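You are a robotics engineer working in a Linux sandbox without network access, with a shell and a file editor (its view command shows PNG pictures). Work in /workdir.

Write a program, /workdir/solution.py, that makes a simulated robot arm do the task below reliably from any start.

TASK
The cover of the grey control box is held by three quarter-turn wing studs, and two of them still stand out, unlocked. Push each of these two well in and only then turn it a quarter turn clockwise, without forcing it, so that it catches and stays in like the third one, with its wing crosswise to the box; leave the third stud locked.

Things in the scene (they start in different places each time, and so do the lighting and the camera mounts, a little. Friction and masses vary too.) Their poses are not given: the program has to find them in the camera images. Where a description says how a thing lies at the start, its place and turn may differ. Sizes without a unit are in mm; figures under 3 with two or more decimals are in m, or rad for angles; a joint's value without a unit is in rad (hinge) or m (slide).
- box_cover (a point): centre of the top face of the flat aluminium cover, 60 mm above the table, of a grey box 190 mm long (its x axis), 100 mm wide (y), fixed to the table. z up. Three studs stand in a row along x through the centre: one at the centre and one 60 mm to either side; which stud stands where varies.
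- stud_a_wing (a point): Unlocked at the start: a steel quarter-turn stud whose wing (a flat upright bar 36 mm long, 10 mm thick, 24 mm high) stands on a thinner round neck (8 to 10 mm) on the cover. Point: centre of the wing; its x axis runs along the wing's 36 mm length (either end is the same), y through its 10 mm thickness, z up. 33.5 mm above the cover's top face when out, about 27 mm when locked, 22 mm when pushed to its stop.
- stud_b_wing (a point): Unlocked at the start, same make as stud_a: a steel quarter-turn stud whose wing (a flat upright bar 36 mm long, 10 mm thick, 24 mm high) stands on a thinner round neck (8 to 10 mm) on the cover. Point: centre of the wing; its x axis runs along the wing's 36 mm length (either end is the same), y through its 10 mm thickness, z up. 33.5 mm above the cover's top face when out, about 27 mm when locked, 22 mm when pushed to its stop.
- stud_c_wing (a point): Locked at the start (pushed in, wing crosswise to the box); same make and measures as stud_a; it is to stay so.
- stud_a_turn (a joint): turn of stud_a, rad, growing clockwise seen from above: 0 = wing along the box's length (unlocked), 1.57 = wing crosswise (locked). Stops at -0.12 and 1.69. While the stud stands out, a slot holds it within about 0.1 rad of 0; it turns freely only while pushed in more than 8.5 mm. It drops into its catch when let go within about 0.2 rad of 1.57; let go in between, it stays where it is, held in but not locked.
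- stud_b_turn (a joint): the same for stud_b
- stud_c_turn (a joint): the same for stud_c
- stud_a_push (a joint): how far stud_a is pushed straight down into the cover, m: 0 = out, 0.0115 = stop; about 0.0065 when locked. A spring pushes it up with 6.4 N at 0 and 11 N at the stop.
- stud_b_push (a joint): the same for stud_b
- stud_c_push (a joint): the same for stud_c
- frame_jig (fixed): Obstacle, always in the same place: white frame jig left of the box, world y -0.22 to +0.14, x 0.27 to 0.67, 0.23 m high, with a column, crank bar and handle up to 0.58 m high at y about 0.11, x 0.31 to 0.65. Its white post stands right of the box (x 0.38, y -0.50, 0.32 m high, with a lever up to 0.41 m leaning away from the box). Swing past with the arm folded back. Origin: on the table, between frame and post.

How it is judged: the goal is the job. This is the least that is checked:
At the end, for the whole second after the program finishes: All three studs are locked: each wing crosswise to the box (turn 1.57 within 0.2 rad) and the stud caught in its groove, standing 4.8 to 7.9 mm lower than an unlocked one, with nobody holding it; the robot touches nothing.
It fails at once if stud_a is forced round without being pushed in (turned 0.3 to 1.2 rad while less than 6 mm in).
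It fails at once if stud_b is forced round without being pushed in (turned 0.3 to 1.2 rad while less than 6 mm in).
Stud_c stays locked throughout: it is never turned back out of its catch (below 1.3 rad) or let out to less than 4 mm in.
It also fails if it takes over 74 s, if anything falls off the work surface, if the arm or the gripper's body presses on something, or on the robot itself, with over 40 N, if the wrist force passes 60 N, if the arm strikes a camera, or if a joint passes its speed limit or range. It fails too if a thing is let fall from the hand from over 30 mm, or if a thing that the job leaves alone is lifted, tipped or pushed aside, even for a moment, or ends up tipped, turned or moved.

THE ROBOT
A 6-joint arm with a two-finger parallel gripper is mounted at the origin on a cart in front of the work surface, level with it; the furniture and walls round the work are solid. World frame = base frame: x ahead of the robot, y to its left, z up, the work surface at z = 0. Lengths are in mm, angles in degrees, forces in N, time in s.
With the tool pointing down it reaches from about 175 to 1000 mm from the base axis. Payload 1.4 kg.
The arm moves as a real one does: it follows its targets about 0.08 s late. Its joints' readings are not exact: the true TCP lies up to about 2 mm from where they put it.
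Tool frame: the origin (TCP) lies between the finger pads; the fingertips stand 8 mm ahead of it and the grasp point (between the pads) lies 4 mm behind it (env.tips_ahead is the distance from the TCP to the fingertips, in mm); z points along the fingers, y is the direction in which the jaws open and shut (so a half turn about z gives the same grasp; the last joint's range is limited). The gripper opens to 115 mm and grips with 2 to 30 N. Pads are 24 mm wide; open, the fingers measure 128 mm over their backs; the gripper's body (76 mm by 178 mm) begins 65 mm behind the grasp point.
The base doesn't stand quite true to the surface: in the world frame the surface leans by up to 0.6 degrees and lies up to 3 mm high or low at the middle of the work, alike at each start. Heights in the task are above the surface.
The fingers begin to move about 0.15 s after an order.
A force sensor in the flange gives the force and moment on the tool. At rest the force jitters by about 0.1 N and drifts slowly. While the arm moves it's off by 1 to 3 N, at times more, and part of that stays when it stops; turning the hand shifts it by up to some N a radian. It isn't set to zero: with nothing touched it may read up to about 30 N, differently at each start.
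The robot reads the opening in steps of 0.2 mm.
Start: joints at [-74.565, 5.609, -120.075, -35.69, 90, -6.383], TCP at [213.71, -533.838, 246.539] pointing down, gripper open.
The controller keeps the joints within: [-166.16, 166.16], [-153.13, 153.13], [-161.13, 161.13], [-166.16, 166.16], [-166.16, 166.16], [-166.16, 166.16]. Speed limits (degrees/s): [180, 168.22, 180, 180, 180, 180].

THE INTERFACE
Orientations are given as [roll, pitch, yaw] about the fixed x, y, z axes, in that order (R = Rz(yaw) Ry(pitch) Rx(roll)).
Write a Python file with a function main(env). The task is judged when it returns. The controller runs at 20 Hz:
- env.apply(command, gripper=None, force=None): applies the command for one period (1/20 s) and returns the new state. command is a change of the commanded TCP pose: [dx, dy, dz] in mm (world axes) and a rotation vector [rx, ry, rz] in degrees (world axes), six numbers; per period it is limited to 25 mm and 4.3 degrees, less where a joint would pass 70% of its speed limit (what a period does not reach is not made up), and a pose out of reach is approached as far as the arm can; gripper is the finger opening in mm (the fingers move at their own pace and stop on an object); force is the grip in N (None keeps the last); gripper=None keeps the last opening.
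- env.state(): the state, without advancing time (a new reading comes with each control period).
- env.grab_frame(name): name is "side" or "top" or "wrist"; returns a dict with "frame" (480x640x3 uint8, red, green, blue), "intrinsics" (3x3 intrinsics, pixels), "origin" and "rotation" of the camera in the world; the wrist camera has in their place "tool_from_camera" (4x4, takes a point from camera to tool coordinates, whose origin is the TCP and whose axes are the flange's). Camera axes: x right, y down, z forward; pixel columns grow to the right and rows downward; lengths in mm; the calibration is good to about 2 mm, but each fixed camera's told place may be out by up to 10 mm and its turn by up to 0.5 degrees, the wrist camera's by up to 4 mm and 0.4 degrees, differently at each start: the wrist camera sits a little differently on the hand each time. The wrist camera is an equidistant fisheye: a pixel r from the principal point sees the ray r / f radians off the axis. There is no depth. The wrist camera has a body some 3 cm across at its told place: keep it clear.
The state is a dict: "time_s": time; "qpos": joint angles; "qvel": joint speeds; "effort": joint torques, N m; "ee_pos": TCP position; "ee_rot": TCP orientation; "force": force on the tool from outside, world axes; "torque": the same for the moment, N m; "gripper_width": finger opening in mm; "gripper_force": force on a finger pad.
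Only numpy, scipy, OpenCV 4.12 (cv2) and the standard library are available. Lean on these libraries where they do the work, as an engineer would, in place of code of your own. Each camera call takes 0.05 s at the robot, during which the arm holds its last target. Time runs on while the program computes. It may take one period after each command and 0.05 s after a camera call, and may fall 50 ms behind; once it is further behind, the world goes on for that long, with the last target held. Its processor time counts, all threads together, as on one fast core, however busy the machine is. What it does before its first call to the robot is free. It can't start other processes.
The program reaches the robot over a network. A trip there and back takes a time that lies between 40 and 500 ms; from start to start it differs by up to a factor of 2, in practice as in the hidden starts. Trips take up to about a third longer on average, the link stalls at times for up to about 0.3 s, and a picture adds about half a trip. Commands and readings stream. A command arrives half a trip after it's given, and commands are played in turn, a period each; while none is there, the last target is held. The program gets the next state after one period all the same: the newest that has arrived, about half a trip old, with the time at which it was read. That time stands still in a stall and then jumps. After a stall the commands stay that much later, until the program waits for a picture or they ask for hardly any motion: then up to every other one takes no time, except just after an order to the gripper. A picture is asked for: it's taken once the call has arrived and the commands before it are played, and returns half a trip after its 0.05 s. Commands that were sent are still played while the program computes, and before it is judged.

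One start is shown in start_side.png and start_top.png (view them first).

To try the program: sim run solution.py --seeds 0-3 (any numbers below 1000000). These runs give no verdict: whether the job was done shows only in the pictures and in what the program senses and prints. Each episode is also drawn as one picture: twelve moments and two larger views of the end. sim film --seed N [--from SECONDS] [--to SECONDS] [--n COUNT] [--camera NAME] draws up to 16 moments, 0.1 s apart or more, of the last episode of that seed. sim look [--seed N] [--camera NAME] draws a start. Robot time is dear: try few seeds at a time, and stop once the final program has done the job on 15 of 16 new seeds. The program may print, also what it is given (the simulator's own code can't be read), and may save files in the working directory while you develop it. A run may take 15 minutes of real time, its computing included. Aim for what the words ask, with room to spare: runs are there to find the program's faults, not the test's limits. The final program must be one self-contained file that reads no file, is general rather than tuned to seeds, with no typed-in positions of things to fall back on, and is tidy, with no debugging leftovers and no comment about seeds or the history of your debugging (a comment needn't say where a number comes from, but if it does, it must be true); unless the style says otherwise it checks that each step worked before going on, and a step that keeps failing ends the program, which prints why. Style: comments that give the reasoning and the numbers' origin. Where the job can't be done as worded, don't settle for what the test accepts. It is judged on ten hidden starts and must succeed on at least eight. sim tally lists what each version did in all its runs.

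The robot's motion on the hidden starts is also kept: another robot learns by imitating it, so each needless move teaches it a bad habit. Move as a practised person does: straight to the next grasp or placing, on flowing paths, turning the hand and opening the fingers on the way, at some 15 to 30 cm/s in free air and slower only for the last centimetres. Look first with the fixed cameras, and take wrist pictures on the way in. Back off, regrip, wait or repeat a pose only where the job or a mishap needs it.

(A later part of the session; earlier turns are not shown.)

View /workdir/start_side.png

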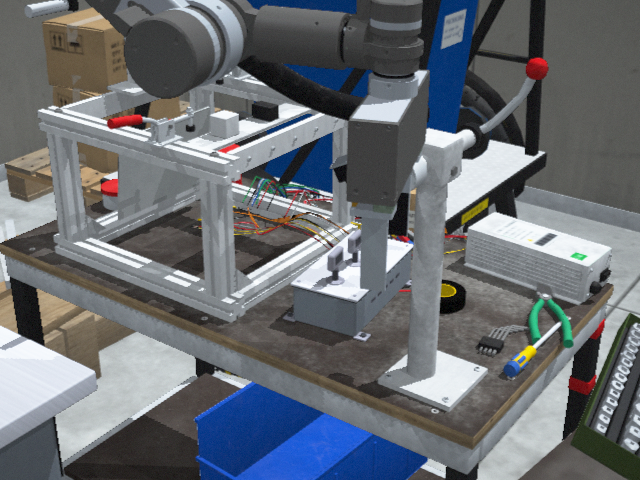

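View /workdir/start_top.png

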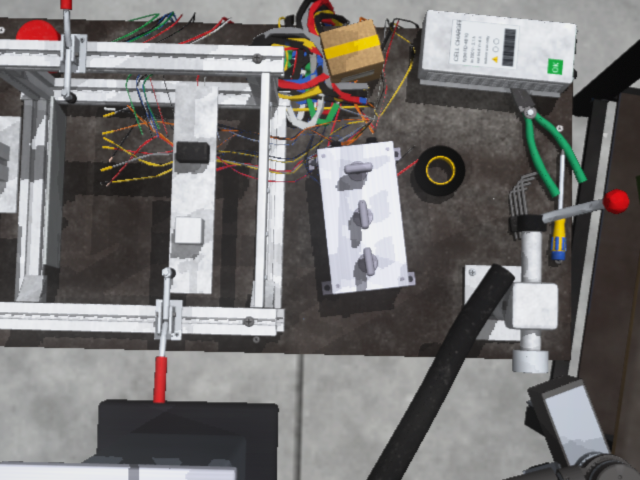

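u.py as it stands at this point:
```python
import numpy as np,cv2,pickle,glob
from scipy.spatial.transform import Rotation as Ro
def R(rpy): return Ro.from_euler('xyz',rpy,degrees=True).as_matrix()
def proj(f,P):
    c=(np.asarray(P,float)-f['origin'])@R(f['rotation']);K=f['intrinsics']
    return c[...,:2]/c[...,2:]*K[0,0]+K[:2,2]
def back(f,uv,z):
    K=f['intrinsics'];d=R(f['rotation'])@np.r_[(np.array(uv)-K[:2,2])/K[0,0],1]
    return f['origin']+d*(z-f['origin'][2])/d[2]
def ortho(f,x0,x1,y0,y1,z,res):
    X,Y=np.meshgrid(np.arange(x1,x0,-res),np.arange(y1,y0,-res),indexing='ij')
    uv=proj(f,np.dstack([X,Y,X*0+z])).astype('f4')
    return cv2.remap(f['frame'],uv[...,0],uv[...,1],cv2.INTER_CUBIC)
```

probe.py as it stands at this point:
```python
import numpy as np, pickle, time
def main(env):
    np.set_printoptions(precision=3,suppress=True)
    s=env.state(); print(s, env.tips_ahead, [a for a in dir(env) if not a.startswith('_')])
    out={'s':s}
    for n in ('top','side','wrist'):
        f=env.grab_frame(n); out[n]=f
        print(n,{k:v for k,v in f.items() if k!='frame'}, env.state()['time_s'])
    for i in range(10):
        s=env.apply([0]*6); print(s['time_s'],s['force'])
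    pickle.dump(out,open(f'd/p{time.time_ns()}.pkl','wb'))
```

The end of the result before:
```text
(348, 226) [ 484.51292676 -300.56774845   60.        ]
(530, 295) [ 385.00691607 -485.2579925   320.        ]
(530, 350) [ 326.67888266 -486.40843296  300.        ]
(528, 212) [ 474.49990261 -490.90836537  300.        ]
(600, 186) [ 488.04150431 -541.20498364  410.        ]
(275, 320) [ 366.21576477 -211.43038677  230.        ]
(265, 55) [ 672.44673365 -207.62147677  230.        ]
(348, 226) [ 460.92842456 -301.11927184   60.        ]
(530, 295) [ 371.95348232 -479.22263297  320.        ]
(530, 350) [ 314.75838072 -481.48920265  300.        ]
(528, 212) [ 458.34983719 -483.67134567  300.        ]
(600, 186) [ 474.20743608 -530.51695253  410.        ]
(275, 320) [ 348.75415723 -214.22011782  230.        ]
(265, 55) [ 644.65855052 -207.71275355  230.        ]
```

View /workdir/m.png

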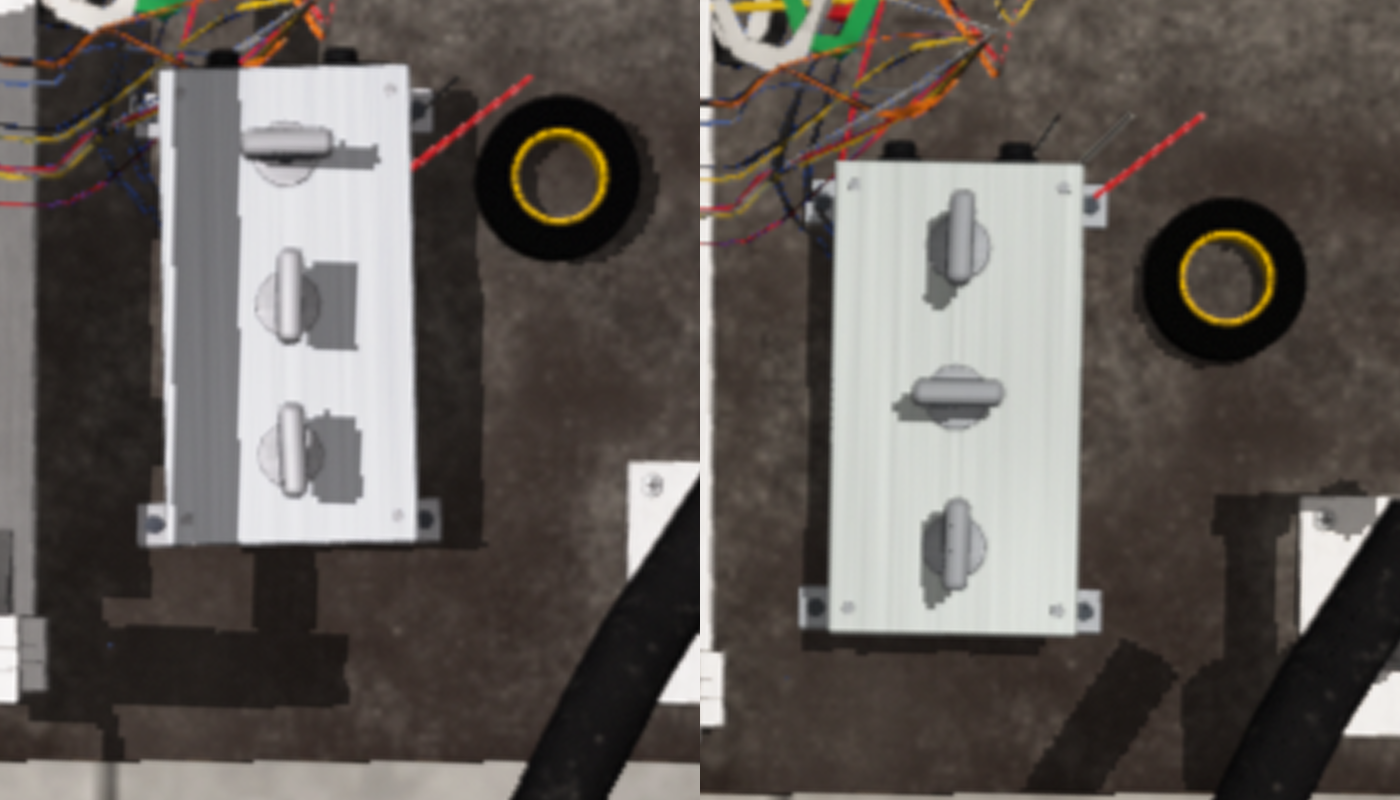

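```bash
cd /workdir; mkdir -p looks; for i in 1 2 3 4 5 6; do cp pics/look_$i.png looks/t$i.png; done; cp start_top.png looks/t0.png
for s in $(seq 7 36); do p=$(sim look --seed $s --camera top | sed 's/picture: //'); mv $p looks/t$s.png; done; ls looks | wc -l
cat > top.py <<'E'
from u import *
from scipy import ndimage
def find_cover(f):
    res=2.0
    xs=np.arange(230,760,res); ys=np.arange(-560,-140,res)
    X,Y=np.meshgrid(xs,ys)
    uv=proj(f,np.dstack([X,Y,X*0+60])).astype('f4')
    g=np.log(cv2.GaussianBlur(f['frame'].min(2).astype('f4'),(0,0),.8)+15)
    g=cv2.remap(g,uv[...,0],uv[...,1],cv2.INTER_LINEAR,borderMode=cv2.BORDER_REPLICATE)
    gx=cv2.Sobel(g,cv2.CV_32F,1,0)/8; gy=cv2.Sobel(g,cv2.CV_32F,0,1)/8
    best=[]
    for a in np.radians(np.arange(-45,46,1.5)):
        ex=np.array([np.cos(a),np.sin(a)]);ey=np.array([-ex[1],ex[0]])
        sides=[]
        for n,t,h,l in((ex,ey,95,50),(ey,ex,50,95)):
            d=gx*n[0]+gy*n[1]
            for s in(1,-1):
                k=np.zeros((111,111),'f4')
                p=np.rint((s*h*n+np.linspace(-l,l,l)[:,None]*t)/res).astype(int)+55
                np.add.at(k,(p[:,1],p[:,0]),1/l)
                sides.append(cv2.filter2D(np.clip(-s*d,-.12,.12)/.12,-1,k,borderType=cv2.BORDER_CONSTANT))
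        sc=(np.mean(sides,0)+np.min(sides,0))/2
        i=np.unravel_index(sc.argmax(),sc.shape); best.append((sc[i],X[i],Y[i],np.degrees(a)))
    return max(best)
if __name__=='__main__':
    import time
    f=pickle.load(open(sorted(glob.glob('d/p*.pkl'))[0],'rb'))['top']
    o=[]
    for i in range(36):
        f['frame']=cv2.imread(f'looks/t{i}.png')[...,::-1].copy()
        t=time.process_time();b=find_cover(f);print(i,np.round(b,2),round(time.process_time()-t,2))
        a=np.radians(b[3]);U,V=np.meshgrid(np.arange(-110,110,.7),np.arange(-65,65,.7))
        P=np.dstack([b[1]+U*np.cos(a)-V*np.sin(a),b[2]+U*np.sin(a)+V*np.cos(a),U*0+60]);uv=proj(f,P).astype('f4')
        o.append(cv2.remap(f['frame'],uv[...,0],uv[...,1],cv2.INTER_CUBIC)[...,::-1])
    cv2.imwrite('m.png',np.vstack([np.hstack(o[i:i+6]) for i in range(0,36,6)]))
E
python3 top.py
```

View /workdir/m.png

```text
37
0 [   0.99  496.   -320.      4.5 ] 1.27
1 [   0.94  484.   -302.      0.  ] 0.86
2 [   0.99  500.   -314.      1.5 ] 0.87
3 [   0.98  488.   -348.     -6.  ] 0.91
4 [   0.93  418.   -322.     18.  ] 0.95
5 [   0.99  480.   -310.      1.5 ] 1.02
6 [   0.97  488.   -308.    -18.  ] 1.18
7 [   0.82  512.   -298.      7.5 ] 1.33
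8 [   0.95  506.   -338.     24.  ] 1.21
9 [   0.99  440.   -338.      9.  ] 1.03
10 [   0.98  488.   -294.      4.5 ] 1.05
11 [   0.94  500.   -332.     -7.5 ] 0.97
12 [   0.96  528.   -342.    -37.5 ] 1.01
13 [   0.83  546.   -332.    -18.  ] 0.94
14 [   0.93  484.   -328.     10.5 ] 0.9
15 [   0.92  518.   -340.     -6.  ] 1.08
16 [   0.96  520.   -348.      7.5 ] 1.2
17 [   0.95  442.   -324.      7.5 ] 1.0
18 [   0.98  498.   -358.     -7.5 ] 0.96
19 [   0.96  492.   -354.     -1.5 ] 1.13
20 [   0.93  456.   -312.     16.5 ] 1.08
21 [   1.  418. -310.    3.] 0.96
22 [   0.95  472.   -340.     25.5 ] 0.98
23 [   1.   502.  -302.   -13.5] 1.19
24 [   0.96  476.   -360.     -4.5 ] 1.28
25 [   0.99  540.   -358.      3.  ] 1.26
26 [   0.98  476.   -332.     -3.  ] 1.31
27 [   0.98  504.   -310.     -3.  ] 1.31
28 [   0.95  470.   -294.      4.5 ] 1.3
29 [   0.97  514.   -332.    -22.5 ] 1.28
30 [   0.95  484.   -332.     -6.  ] 1.29
31 [   0.97  526.   -330.      1.5 ] 1.31
32 [   0.99  466.   -316.      6.  ] 1.32
33 [   0.99  458.   -320.      1.5 ] 1.32
34 [   1.   466.  -328.     1.5] 1.32
35 [   0.99  520.   -336.     25.5 ] 1.32
```

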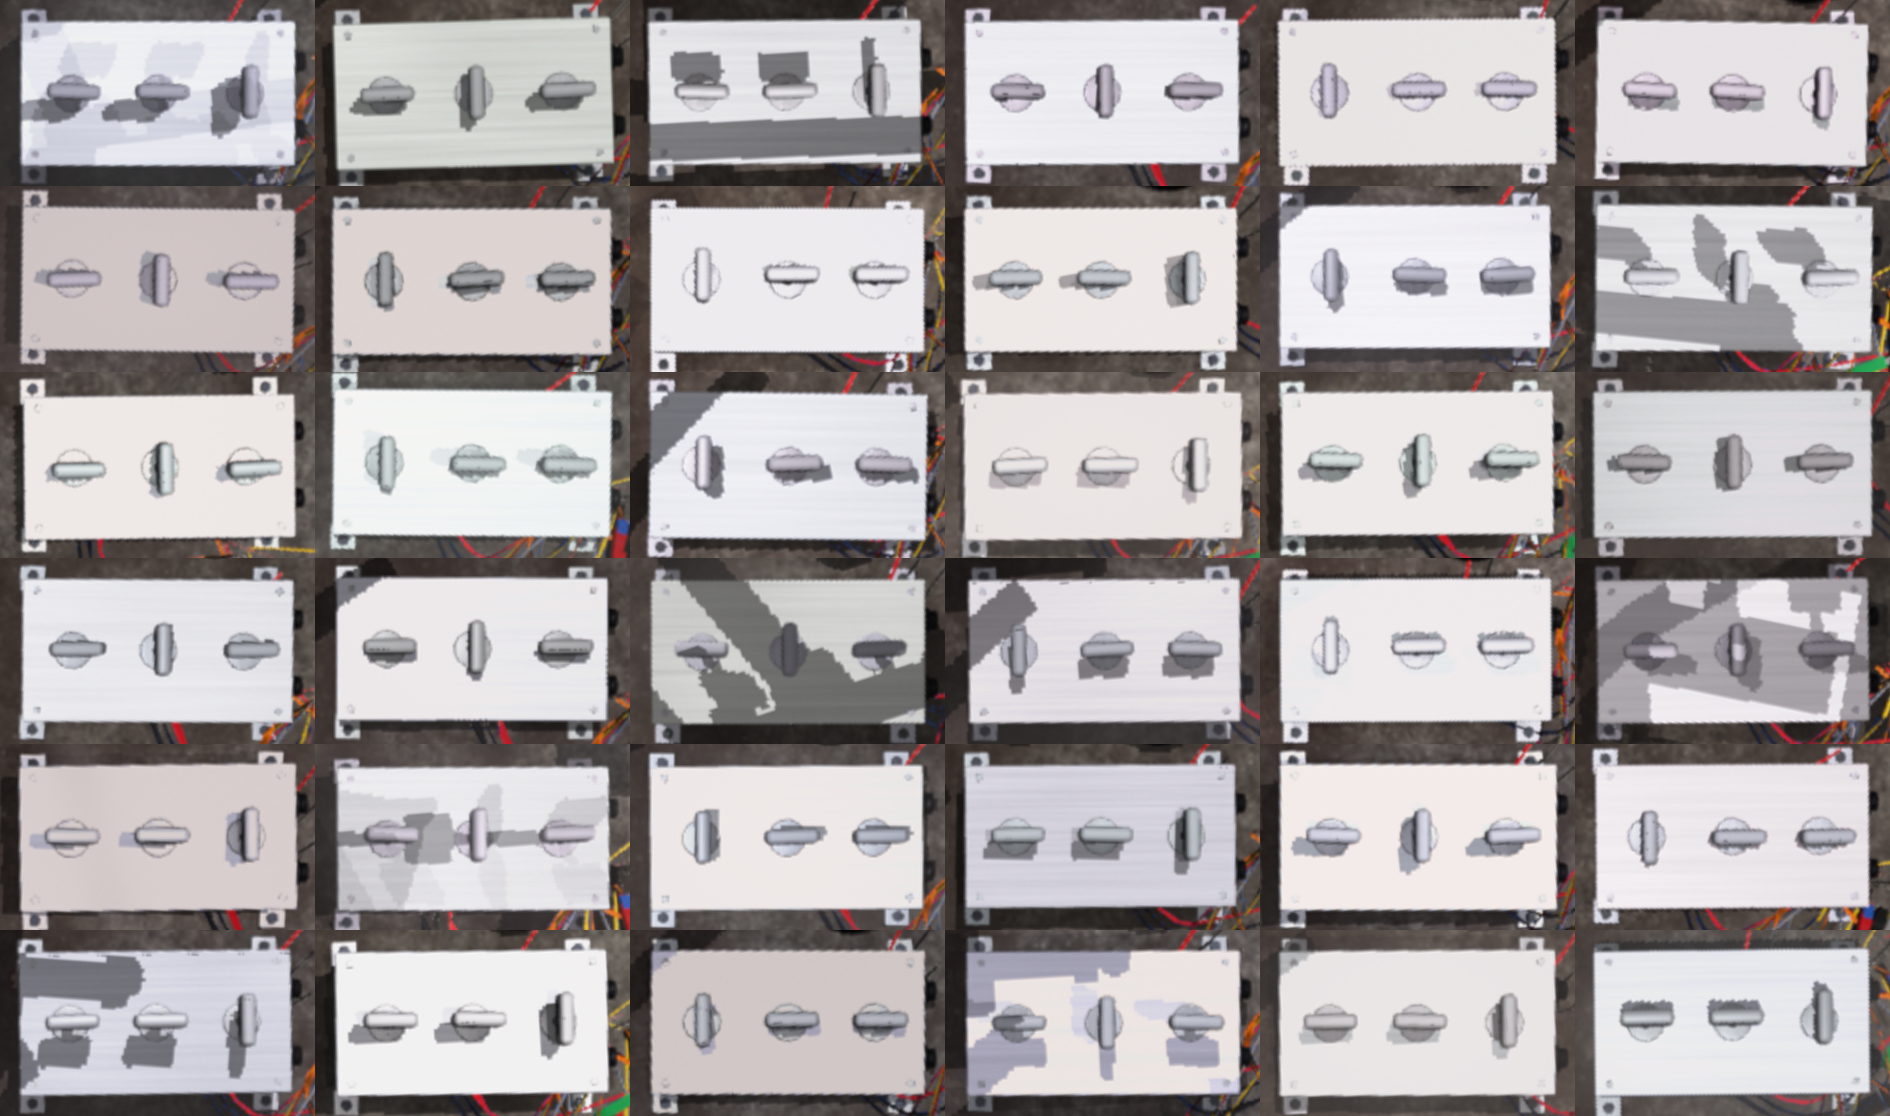

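```bash
cd /workdir; python3 - <<'E'
src=open('u.py').read()+open('top.py').read().split("if __name__")[0].replace('from u import *','')
src+='''
import time
from scipy.interpolate import CubicSpline
class A:
    def __init__(s,env):
        s.env=env;s.s=env.state();s.p=np.r_[s.s['ee_pos'],s.s['ee_rot'][2]];s.log=[];s.pics=[]
    def step(s,p,g=None,f=None):
        d=p-s.p;s.s=s.env.apply([*d[:3],0,0,d[3]],g,f);s.p=np.array(p,float);s.log.append((s.p,s.s))
    def move(s,pts,T,g=None):
        P=np.vstack([s.p,pts]);u=np.r_[0,np.cumsum(np.linalg.norm(np.diff(P,axis=0),axis=1)+1e-6)];c=CubicSpline(u/u[-1],P,bc_type='natural')
        n=int(T*20)
        for i in range(1,n+1): s.step(c(.5-.5*np.cos(np.pi*i/n)),g)
    def hold(s,n,g=None,f=None):
        for i in range(n): s.step(s.p,g,f)
    def pic(s,n=4):
        s.hold(n);f=s.env.grab_frame('wrist');f['s']=s.env.state();f['cmd']=s.p;s.pics.append(f)
        print(f['s']['time_s'],s.p,f['s']['ee_pos'],f['s']['ee_rot'],f['s']['gripper_width'],f['s']['force'],f['s']['qpos'])
'''
open('lib.py','w').write(src)
open('probe.py','w').write(src+'''
def main(env):
    np.set_printoptions(precision=2,suppress=True,linewidth=200)
    top=env.grab_frame('top');_,x,y,a=find_cover(top);print(x,y,a)
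    r=A(env);r.pic(0)
    r.move([[240,-420,290,-45],[340,-340,290,-20],[x,y,270,a]],3,40);r.pic()
    r.move([[x,y,270,a-90]],2);r.pic()
    r.move([[x,y,200,a-90]],1);r.pic()
    r.move([[x,y,200,a-45]],1);r.pic()
    r.move([[x,y,200,a+45]],2);r.pic()
    r.move([[x,y,200,a]],1);r.pic()
    r.move([[x,y,175,a]],1);r.pic()
    r.hold(10,80);r.pic()
    r.hold(10,20);r.pic()
    e=np.array([np.cos(np.radians(a)),np.sin(np.radians(a)),0,0])*60
    c=r.p.copy()
    r.move([c-e],1,40);r.pic()
    r.move([c+e],1.5);r.pic()
    pickle.dump(dict(top=top,side=env.grab_frame('side'),pics=r.pics,log=r.log,box=(x,y,a)),open(f'd/h{int(x)}_{int(-y)}.pkl','wb'))
''')
E
sim run probe.py --seeds 1-2; ls d
```

```text
seed 1: ran (22.32 s, 0.73 s of it while the program computed)
  peaks (forces smoothed over 0.04 s; joint_speed as a share of its limit): {'wrist_N': 0.44, 'joint_speed': 0.39}
  printed:
    460.0 -302.0 -1.5000000000000002
    1.1333 [ 213.49 -533.08  245.3   -68.18] [ 213.5  -533.08  245.29] [-179.98    0.14  -68.18] 115.141 [ 0.72 -5.95 -2.49] [ -74.57    5.65 -120.16  -35.66   90.     -6.38]
    4.5833 [ 460.  -302.   270.    -1.5] [ 460.16 -302.78  271.22] [-180.    -0.    -1.5] 40.001000000000005 [ 2.36  0.67 -2.46] [ -40.01    0.39 -121.78  -32.17   90.    -38.51]
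    7.05 [ 460.  -302.   270.   -91.5] [ 460.17 -302.8   271.23] [-180.     -0.    -91.51] 40.001000000000005 [-1.42 -6.82 -2.65] [ -40.01    0.39 -121.78  -32.17   90.     51.5 ]
    8.5167 [ 460.  -302.   200.   -91.5] [ 460.24 -302.72  201.12] [180.    0.  -91.5] 40.001000000000005 [-1.7  -6.55 -1.82] [ -40.      7.19 -125.86  -43.04   90.     51.5 ]
    9.9833 [ 460.  -302.   200.   -46.5] [ 460.25 -302.74  201.25] [180.    -0.01 -46.5 ] 40.001000000000005 [ 2.26 -3.52 -1.92] [ -40.      7.17 -125.86  -43.04   90.      6.5 ]
    12.425 [ 460.  -302.   200.    43.5] [ 460.25 -302.74  201.25] [179.99   0.    43.51] 40.001000000000005 [ 0.42  4.08 -2.18] [ -40.      7.17 -125.86  -43.04   90.    -83.51]
    13.8833 [ 460.  -302.   200.    -1.5] [ 460.26 -302.72  201.25] [180.    -0.01  -1.49] 40.001000000000005 [ 3.14  0.51 -2.55] [ -40.      7.17 -125.86  -43.04   90.    -38.51]
    15.3167 [ 460.  -302.   175.    -1.5] [ 460.21 -302.67  176.04] [-179.99    0.01   -1.49] 40.001000000000005 [ 3.21  0.47 -2.27] [ -40.     10.09 -126.93  -47.     90.    -38.5 ]
    16.3333 [ 460.  -302.   175.    -1.5] [ 460.18 -302.77  176.17] [-179.99   -0.     -1.5 ] 80.00200000000001 [ 3.02  0.31 -2.06] [ -40.01   10.07 -126.93  -47.     90.01  -38.51]
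    17.3 [ 460.  -302.   175.    -1.5] [ 460.18 -302.78  176.23] [-180.     -0.01   -1.5 ] 20.111 [ 2.44  0.56 -2.27] [ -40.01   10.07 -126.93  -47.     90.01  -38.51]
    18.7583 [ 400.02 -300.43  175.     -1.5 ] [ 400.18 -301.27  176.43] [179.99  -0.02  -1.51] 40.001000000000005 [ 3.34  0.05 -2.59] [ -44.31    4.15 -133.88  -48.06   90.01  -42.8 ]
    20.7167 [ 519.98 -303.57  175.     -1.5 ] [ 520.21 -304.32  176.15] [-180.     0.    -1.5] 40.001000000000005 [ 2.93  0.33 -2.94] [ -36.42   15.78 -119.43  -45.2    90.    -34.92]
seed 2: ran (21.34 s, 0.45 s of it while the program computed)
  peaks (forces smoothed over 0.04 s; joint_speed as a share of its limit): {'wrist_N': 0.81, 'joint_speed': 0.39}
  printed:
    500.0 -314.0 1.5000000000000002
    0.8583 [ 213.5  -533.07  245.3   -68.18] [ 213.49 -533.08  245.3 ] [-179.98    0.14  -68.18] 115.141 [ 0.02 -2.09 -8.84] [ -74.57    5.65 -120.16  -35.66   90.     -6.38]
    4.25 [ 500.  -314.   270.     1.5] [ 500.13 -314.78  271.24] [180.   -0.    1.5] 40.001000000000005 [-0.9  -0.1  -8.73] [ -38.4     5.55 -116.31  -31.85   90.    -39.89]
    6.6833 [ 500.  -314.   270.   -88.5] [ 500.15 -314.79  271.26] [-179.99   -0.    -88.51] 40.001000000000005 [-1.66 -2.87 -8.74] [ -38.4     5.55 -116.31  -31.86   90.     50.11]
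    8.0917 [ 500.  -314.   200.   -88.5] [ 500.11 -314.63  200.81] [179.97   0.02 -88.5 ] 40.001000000000005 [-0.87 -2.56 -7.83] [ -38.39   11.88 -120.16  -42.01   90.     50.11]
    9.4833 [ 500.  -314.   200.   -43.5] [ 500.14 -314.66  201.1 ] [180.     0.01 -43.5 ] 40.001000000000005 [-0.32 -1.34 -8.35] [ -38.39   11.85 -120.16  -42.01   90.      5.11]
    11.8833 [ 500.  -314.   200.    46.5] [ 500.23 -314.74  201.23] [179.99  -0.    46.51] 40.001000000000005 [-1.7   0.65 -8.35] [ -38.39   11.85 -120.15  -42.01   90.    -84.9 ]
    13.275 [ 500.  -314.   200.     1.5] [ 500.29 -314.77  201.29] [179.99  -0.01   1.51] 40.001000000000005 [-0.42  0.36 -8.08] [ -38.39   11.85 -120.14  -42.01   90.    -39.9 ]
    14.675 [ 500.  -314.   175.     1.5] [ 500.2  -314.71  176.04] [-179.99    0.01    1.51] 40.001000000000005 [-0.47  0.5  -8.43] [ -38.39   14.53 -121.15  -45.66   90.    -39.89]
    15.575 [ 500.  -314.   175.     1.5] [ 500.2  -314.71  176.05] [-179.99    0.01    1.51] 80.00200000000001 [-0.6   0.52 -8.17] [ -38.39   14.53 -121.15  -45.66   90.    -39.89]
    16.4833 [ 500.  -314.   175.     1.5] [ 500.23 -314.71  176.25] [180.    -0.01   1.51] 20.111 [-0.67  0.69 -7.82] [ -38.39   14.51 -121.15  -45.66   90.    -39.89]
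    17.925 [ 440.02 -315.57  175.      1.5 ] [ 440.06 -316.38  176.4 ] [179.99  -0.02   1.49] 40.001000000000005 [-0.37  0.18 -8.43] [ -42.49    9.03 -128.18  -47.24   90.01  -43.98]
    19.8167 [ 559.98 -312.43  175.      1.5 ] [ 560.19 -313.04  175.65] [-179.97    0.04    1.51] 40.001000000000005 [-1.17  0.02 -8.44] [ -34.91   19.97 -113.54  -43.46   90.    -36.42]
seed 1 drawn, picture: /workdir/pics/film_4_1.png
seed 2 drawn, picture: /workdir/pics/film_4_2.png
2 run
h460_302.pkl
h500_314.pkl
p1799214531034678264.pkl
p1799214531862738183.pkl
```

```bash
cd /workdir; python3 -c "
from u import *
for k,p in enumerate(sorted(glob.glob('d/h*.pkl'))):
    d=pickle.load(open(p,'rb'));o=[f['frame'][...,::-1] for f in d['pics']]
    cv2.imwrite(f'm{k}.png',np.vstack([np.hstack(o[i:i+3]) for i in range(0,12,3)]))
"
```

View /workdir/m0.png

View /workdir/pics/film_4_1.png

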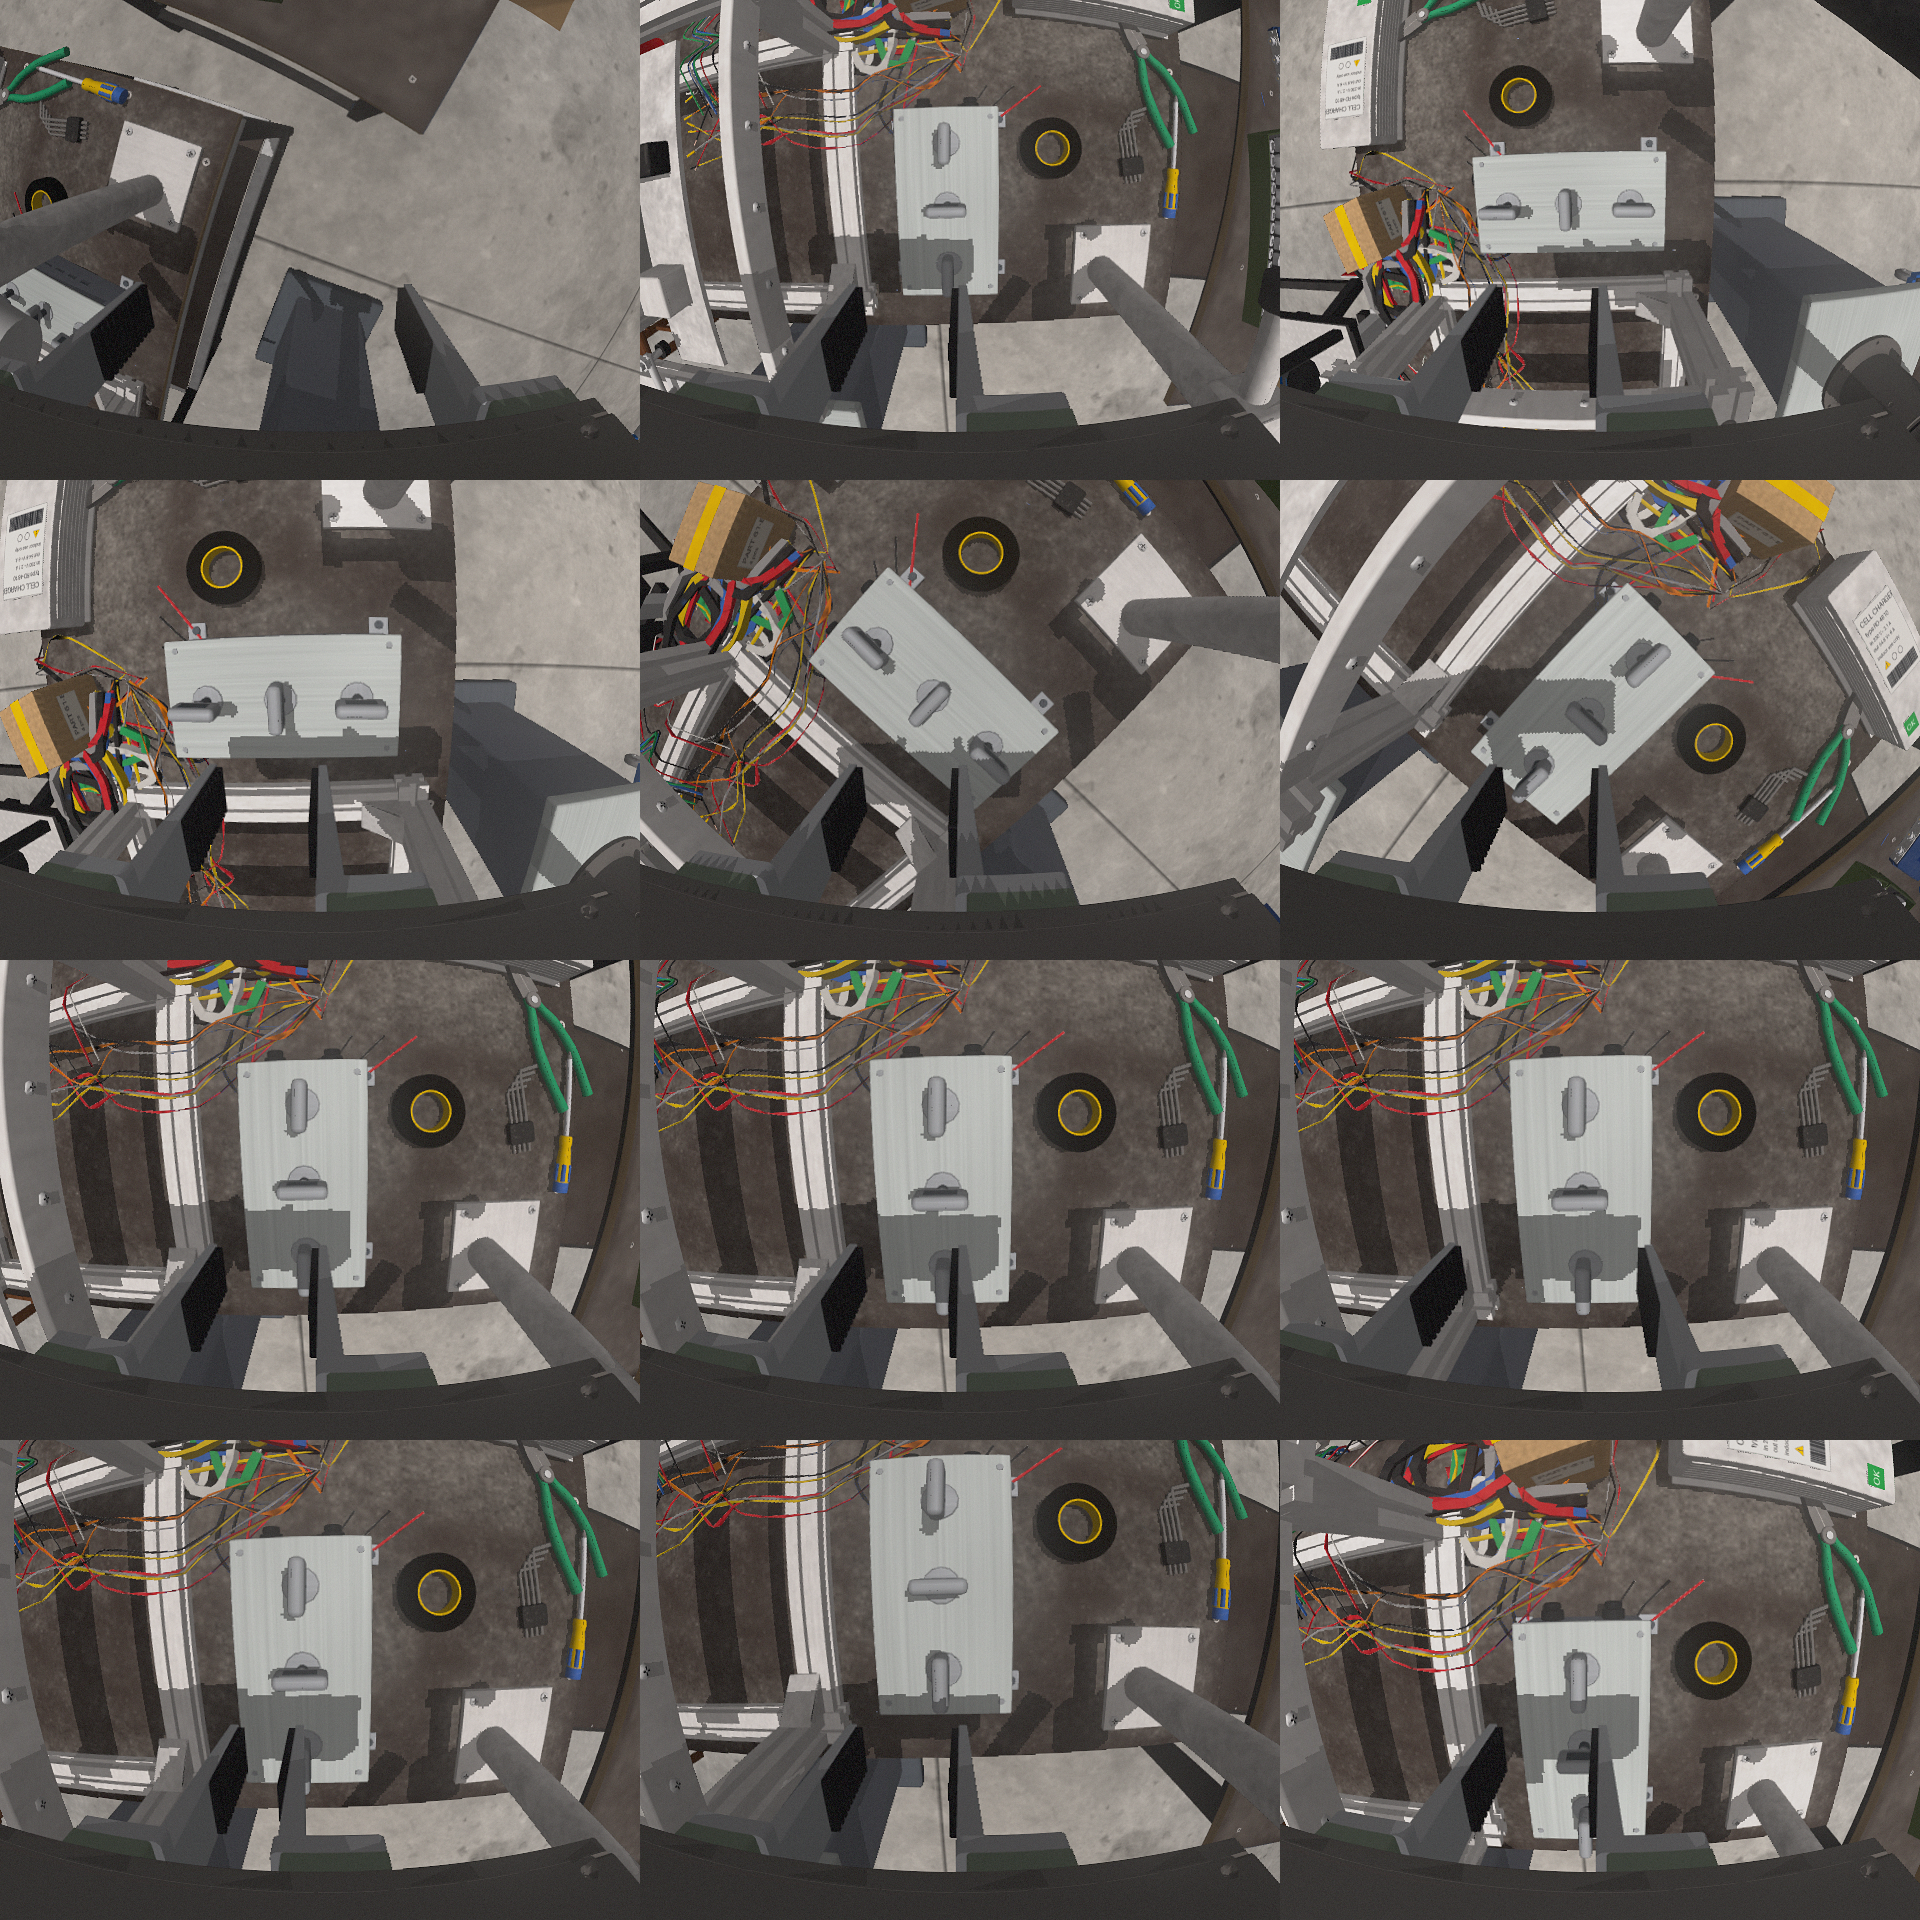

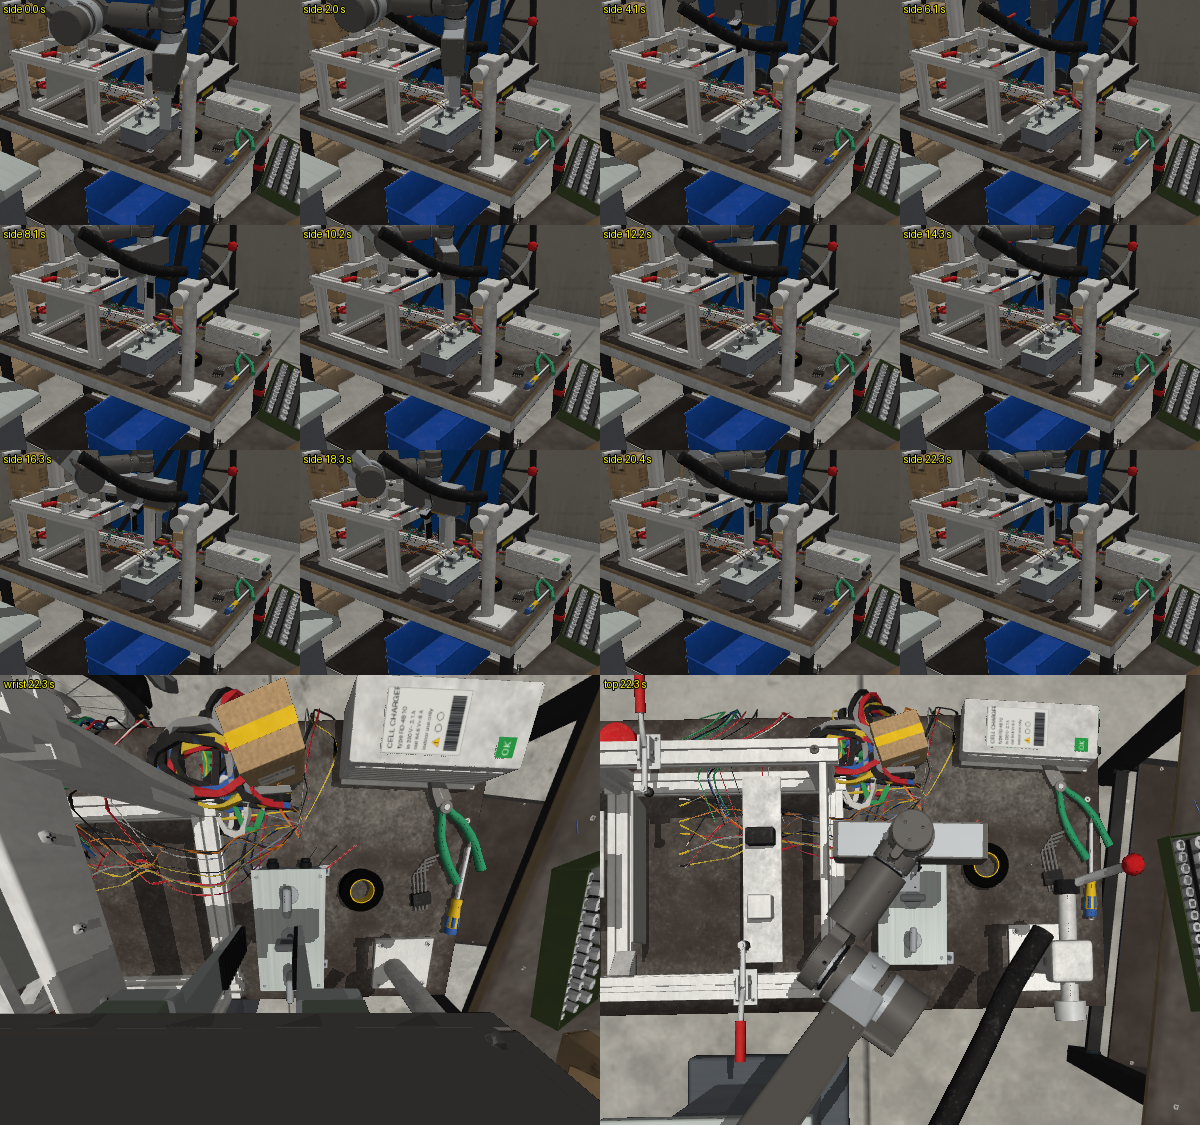

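```bash
cd /workdir; python3 -c "
from u import *
d=pickle.load(open('d/h460_302.pkl','rb'))
cv2.imwrite('m.png',np.hstack([cv2.resize(d[k]['frame'][...,::-1],None,fx=1.5,fy=1.5) for k in('top','side')]))
f=d['pics'][10]['frame'][...,::-1];g=d['pics'][8]['frame'][...,::-1]
cv2.imwrite('m0.png',np.vstack([cv2.resize(cv2.convertScaleAbs(i[200:460,100:480],alpha=2),None,fx=3.5,fy=3.5,interpolation=cv2.INTER_CUBIC) for i in (f,g)]))
"
```

View /workdir/m.png

View /workdir/m0.png

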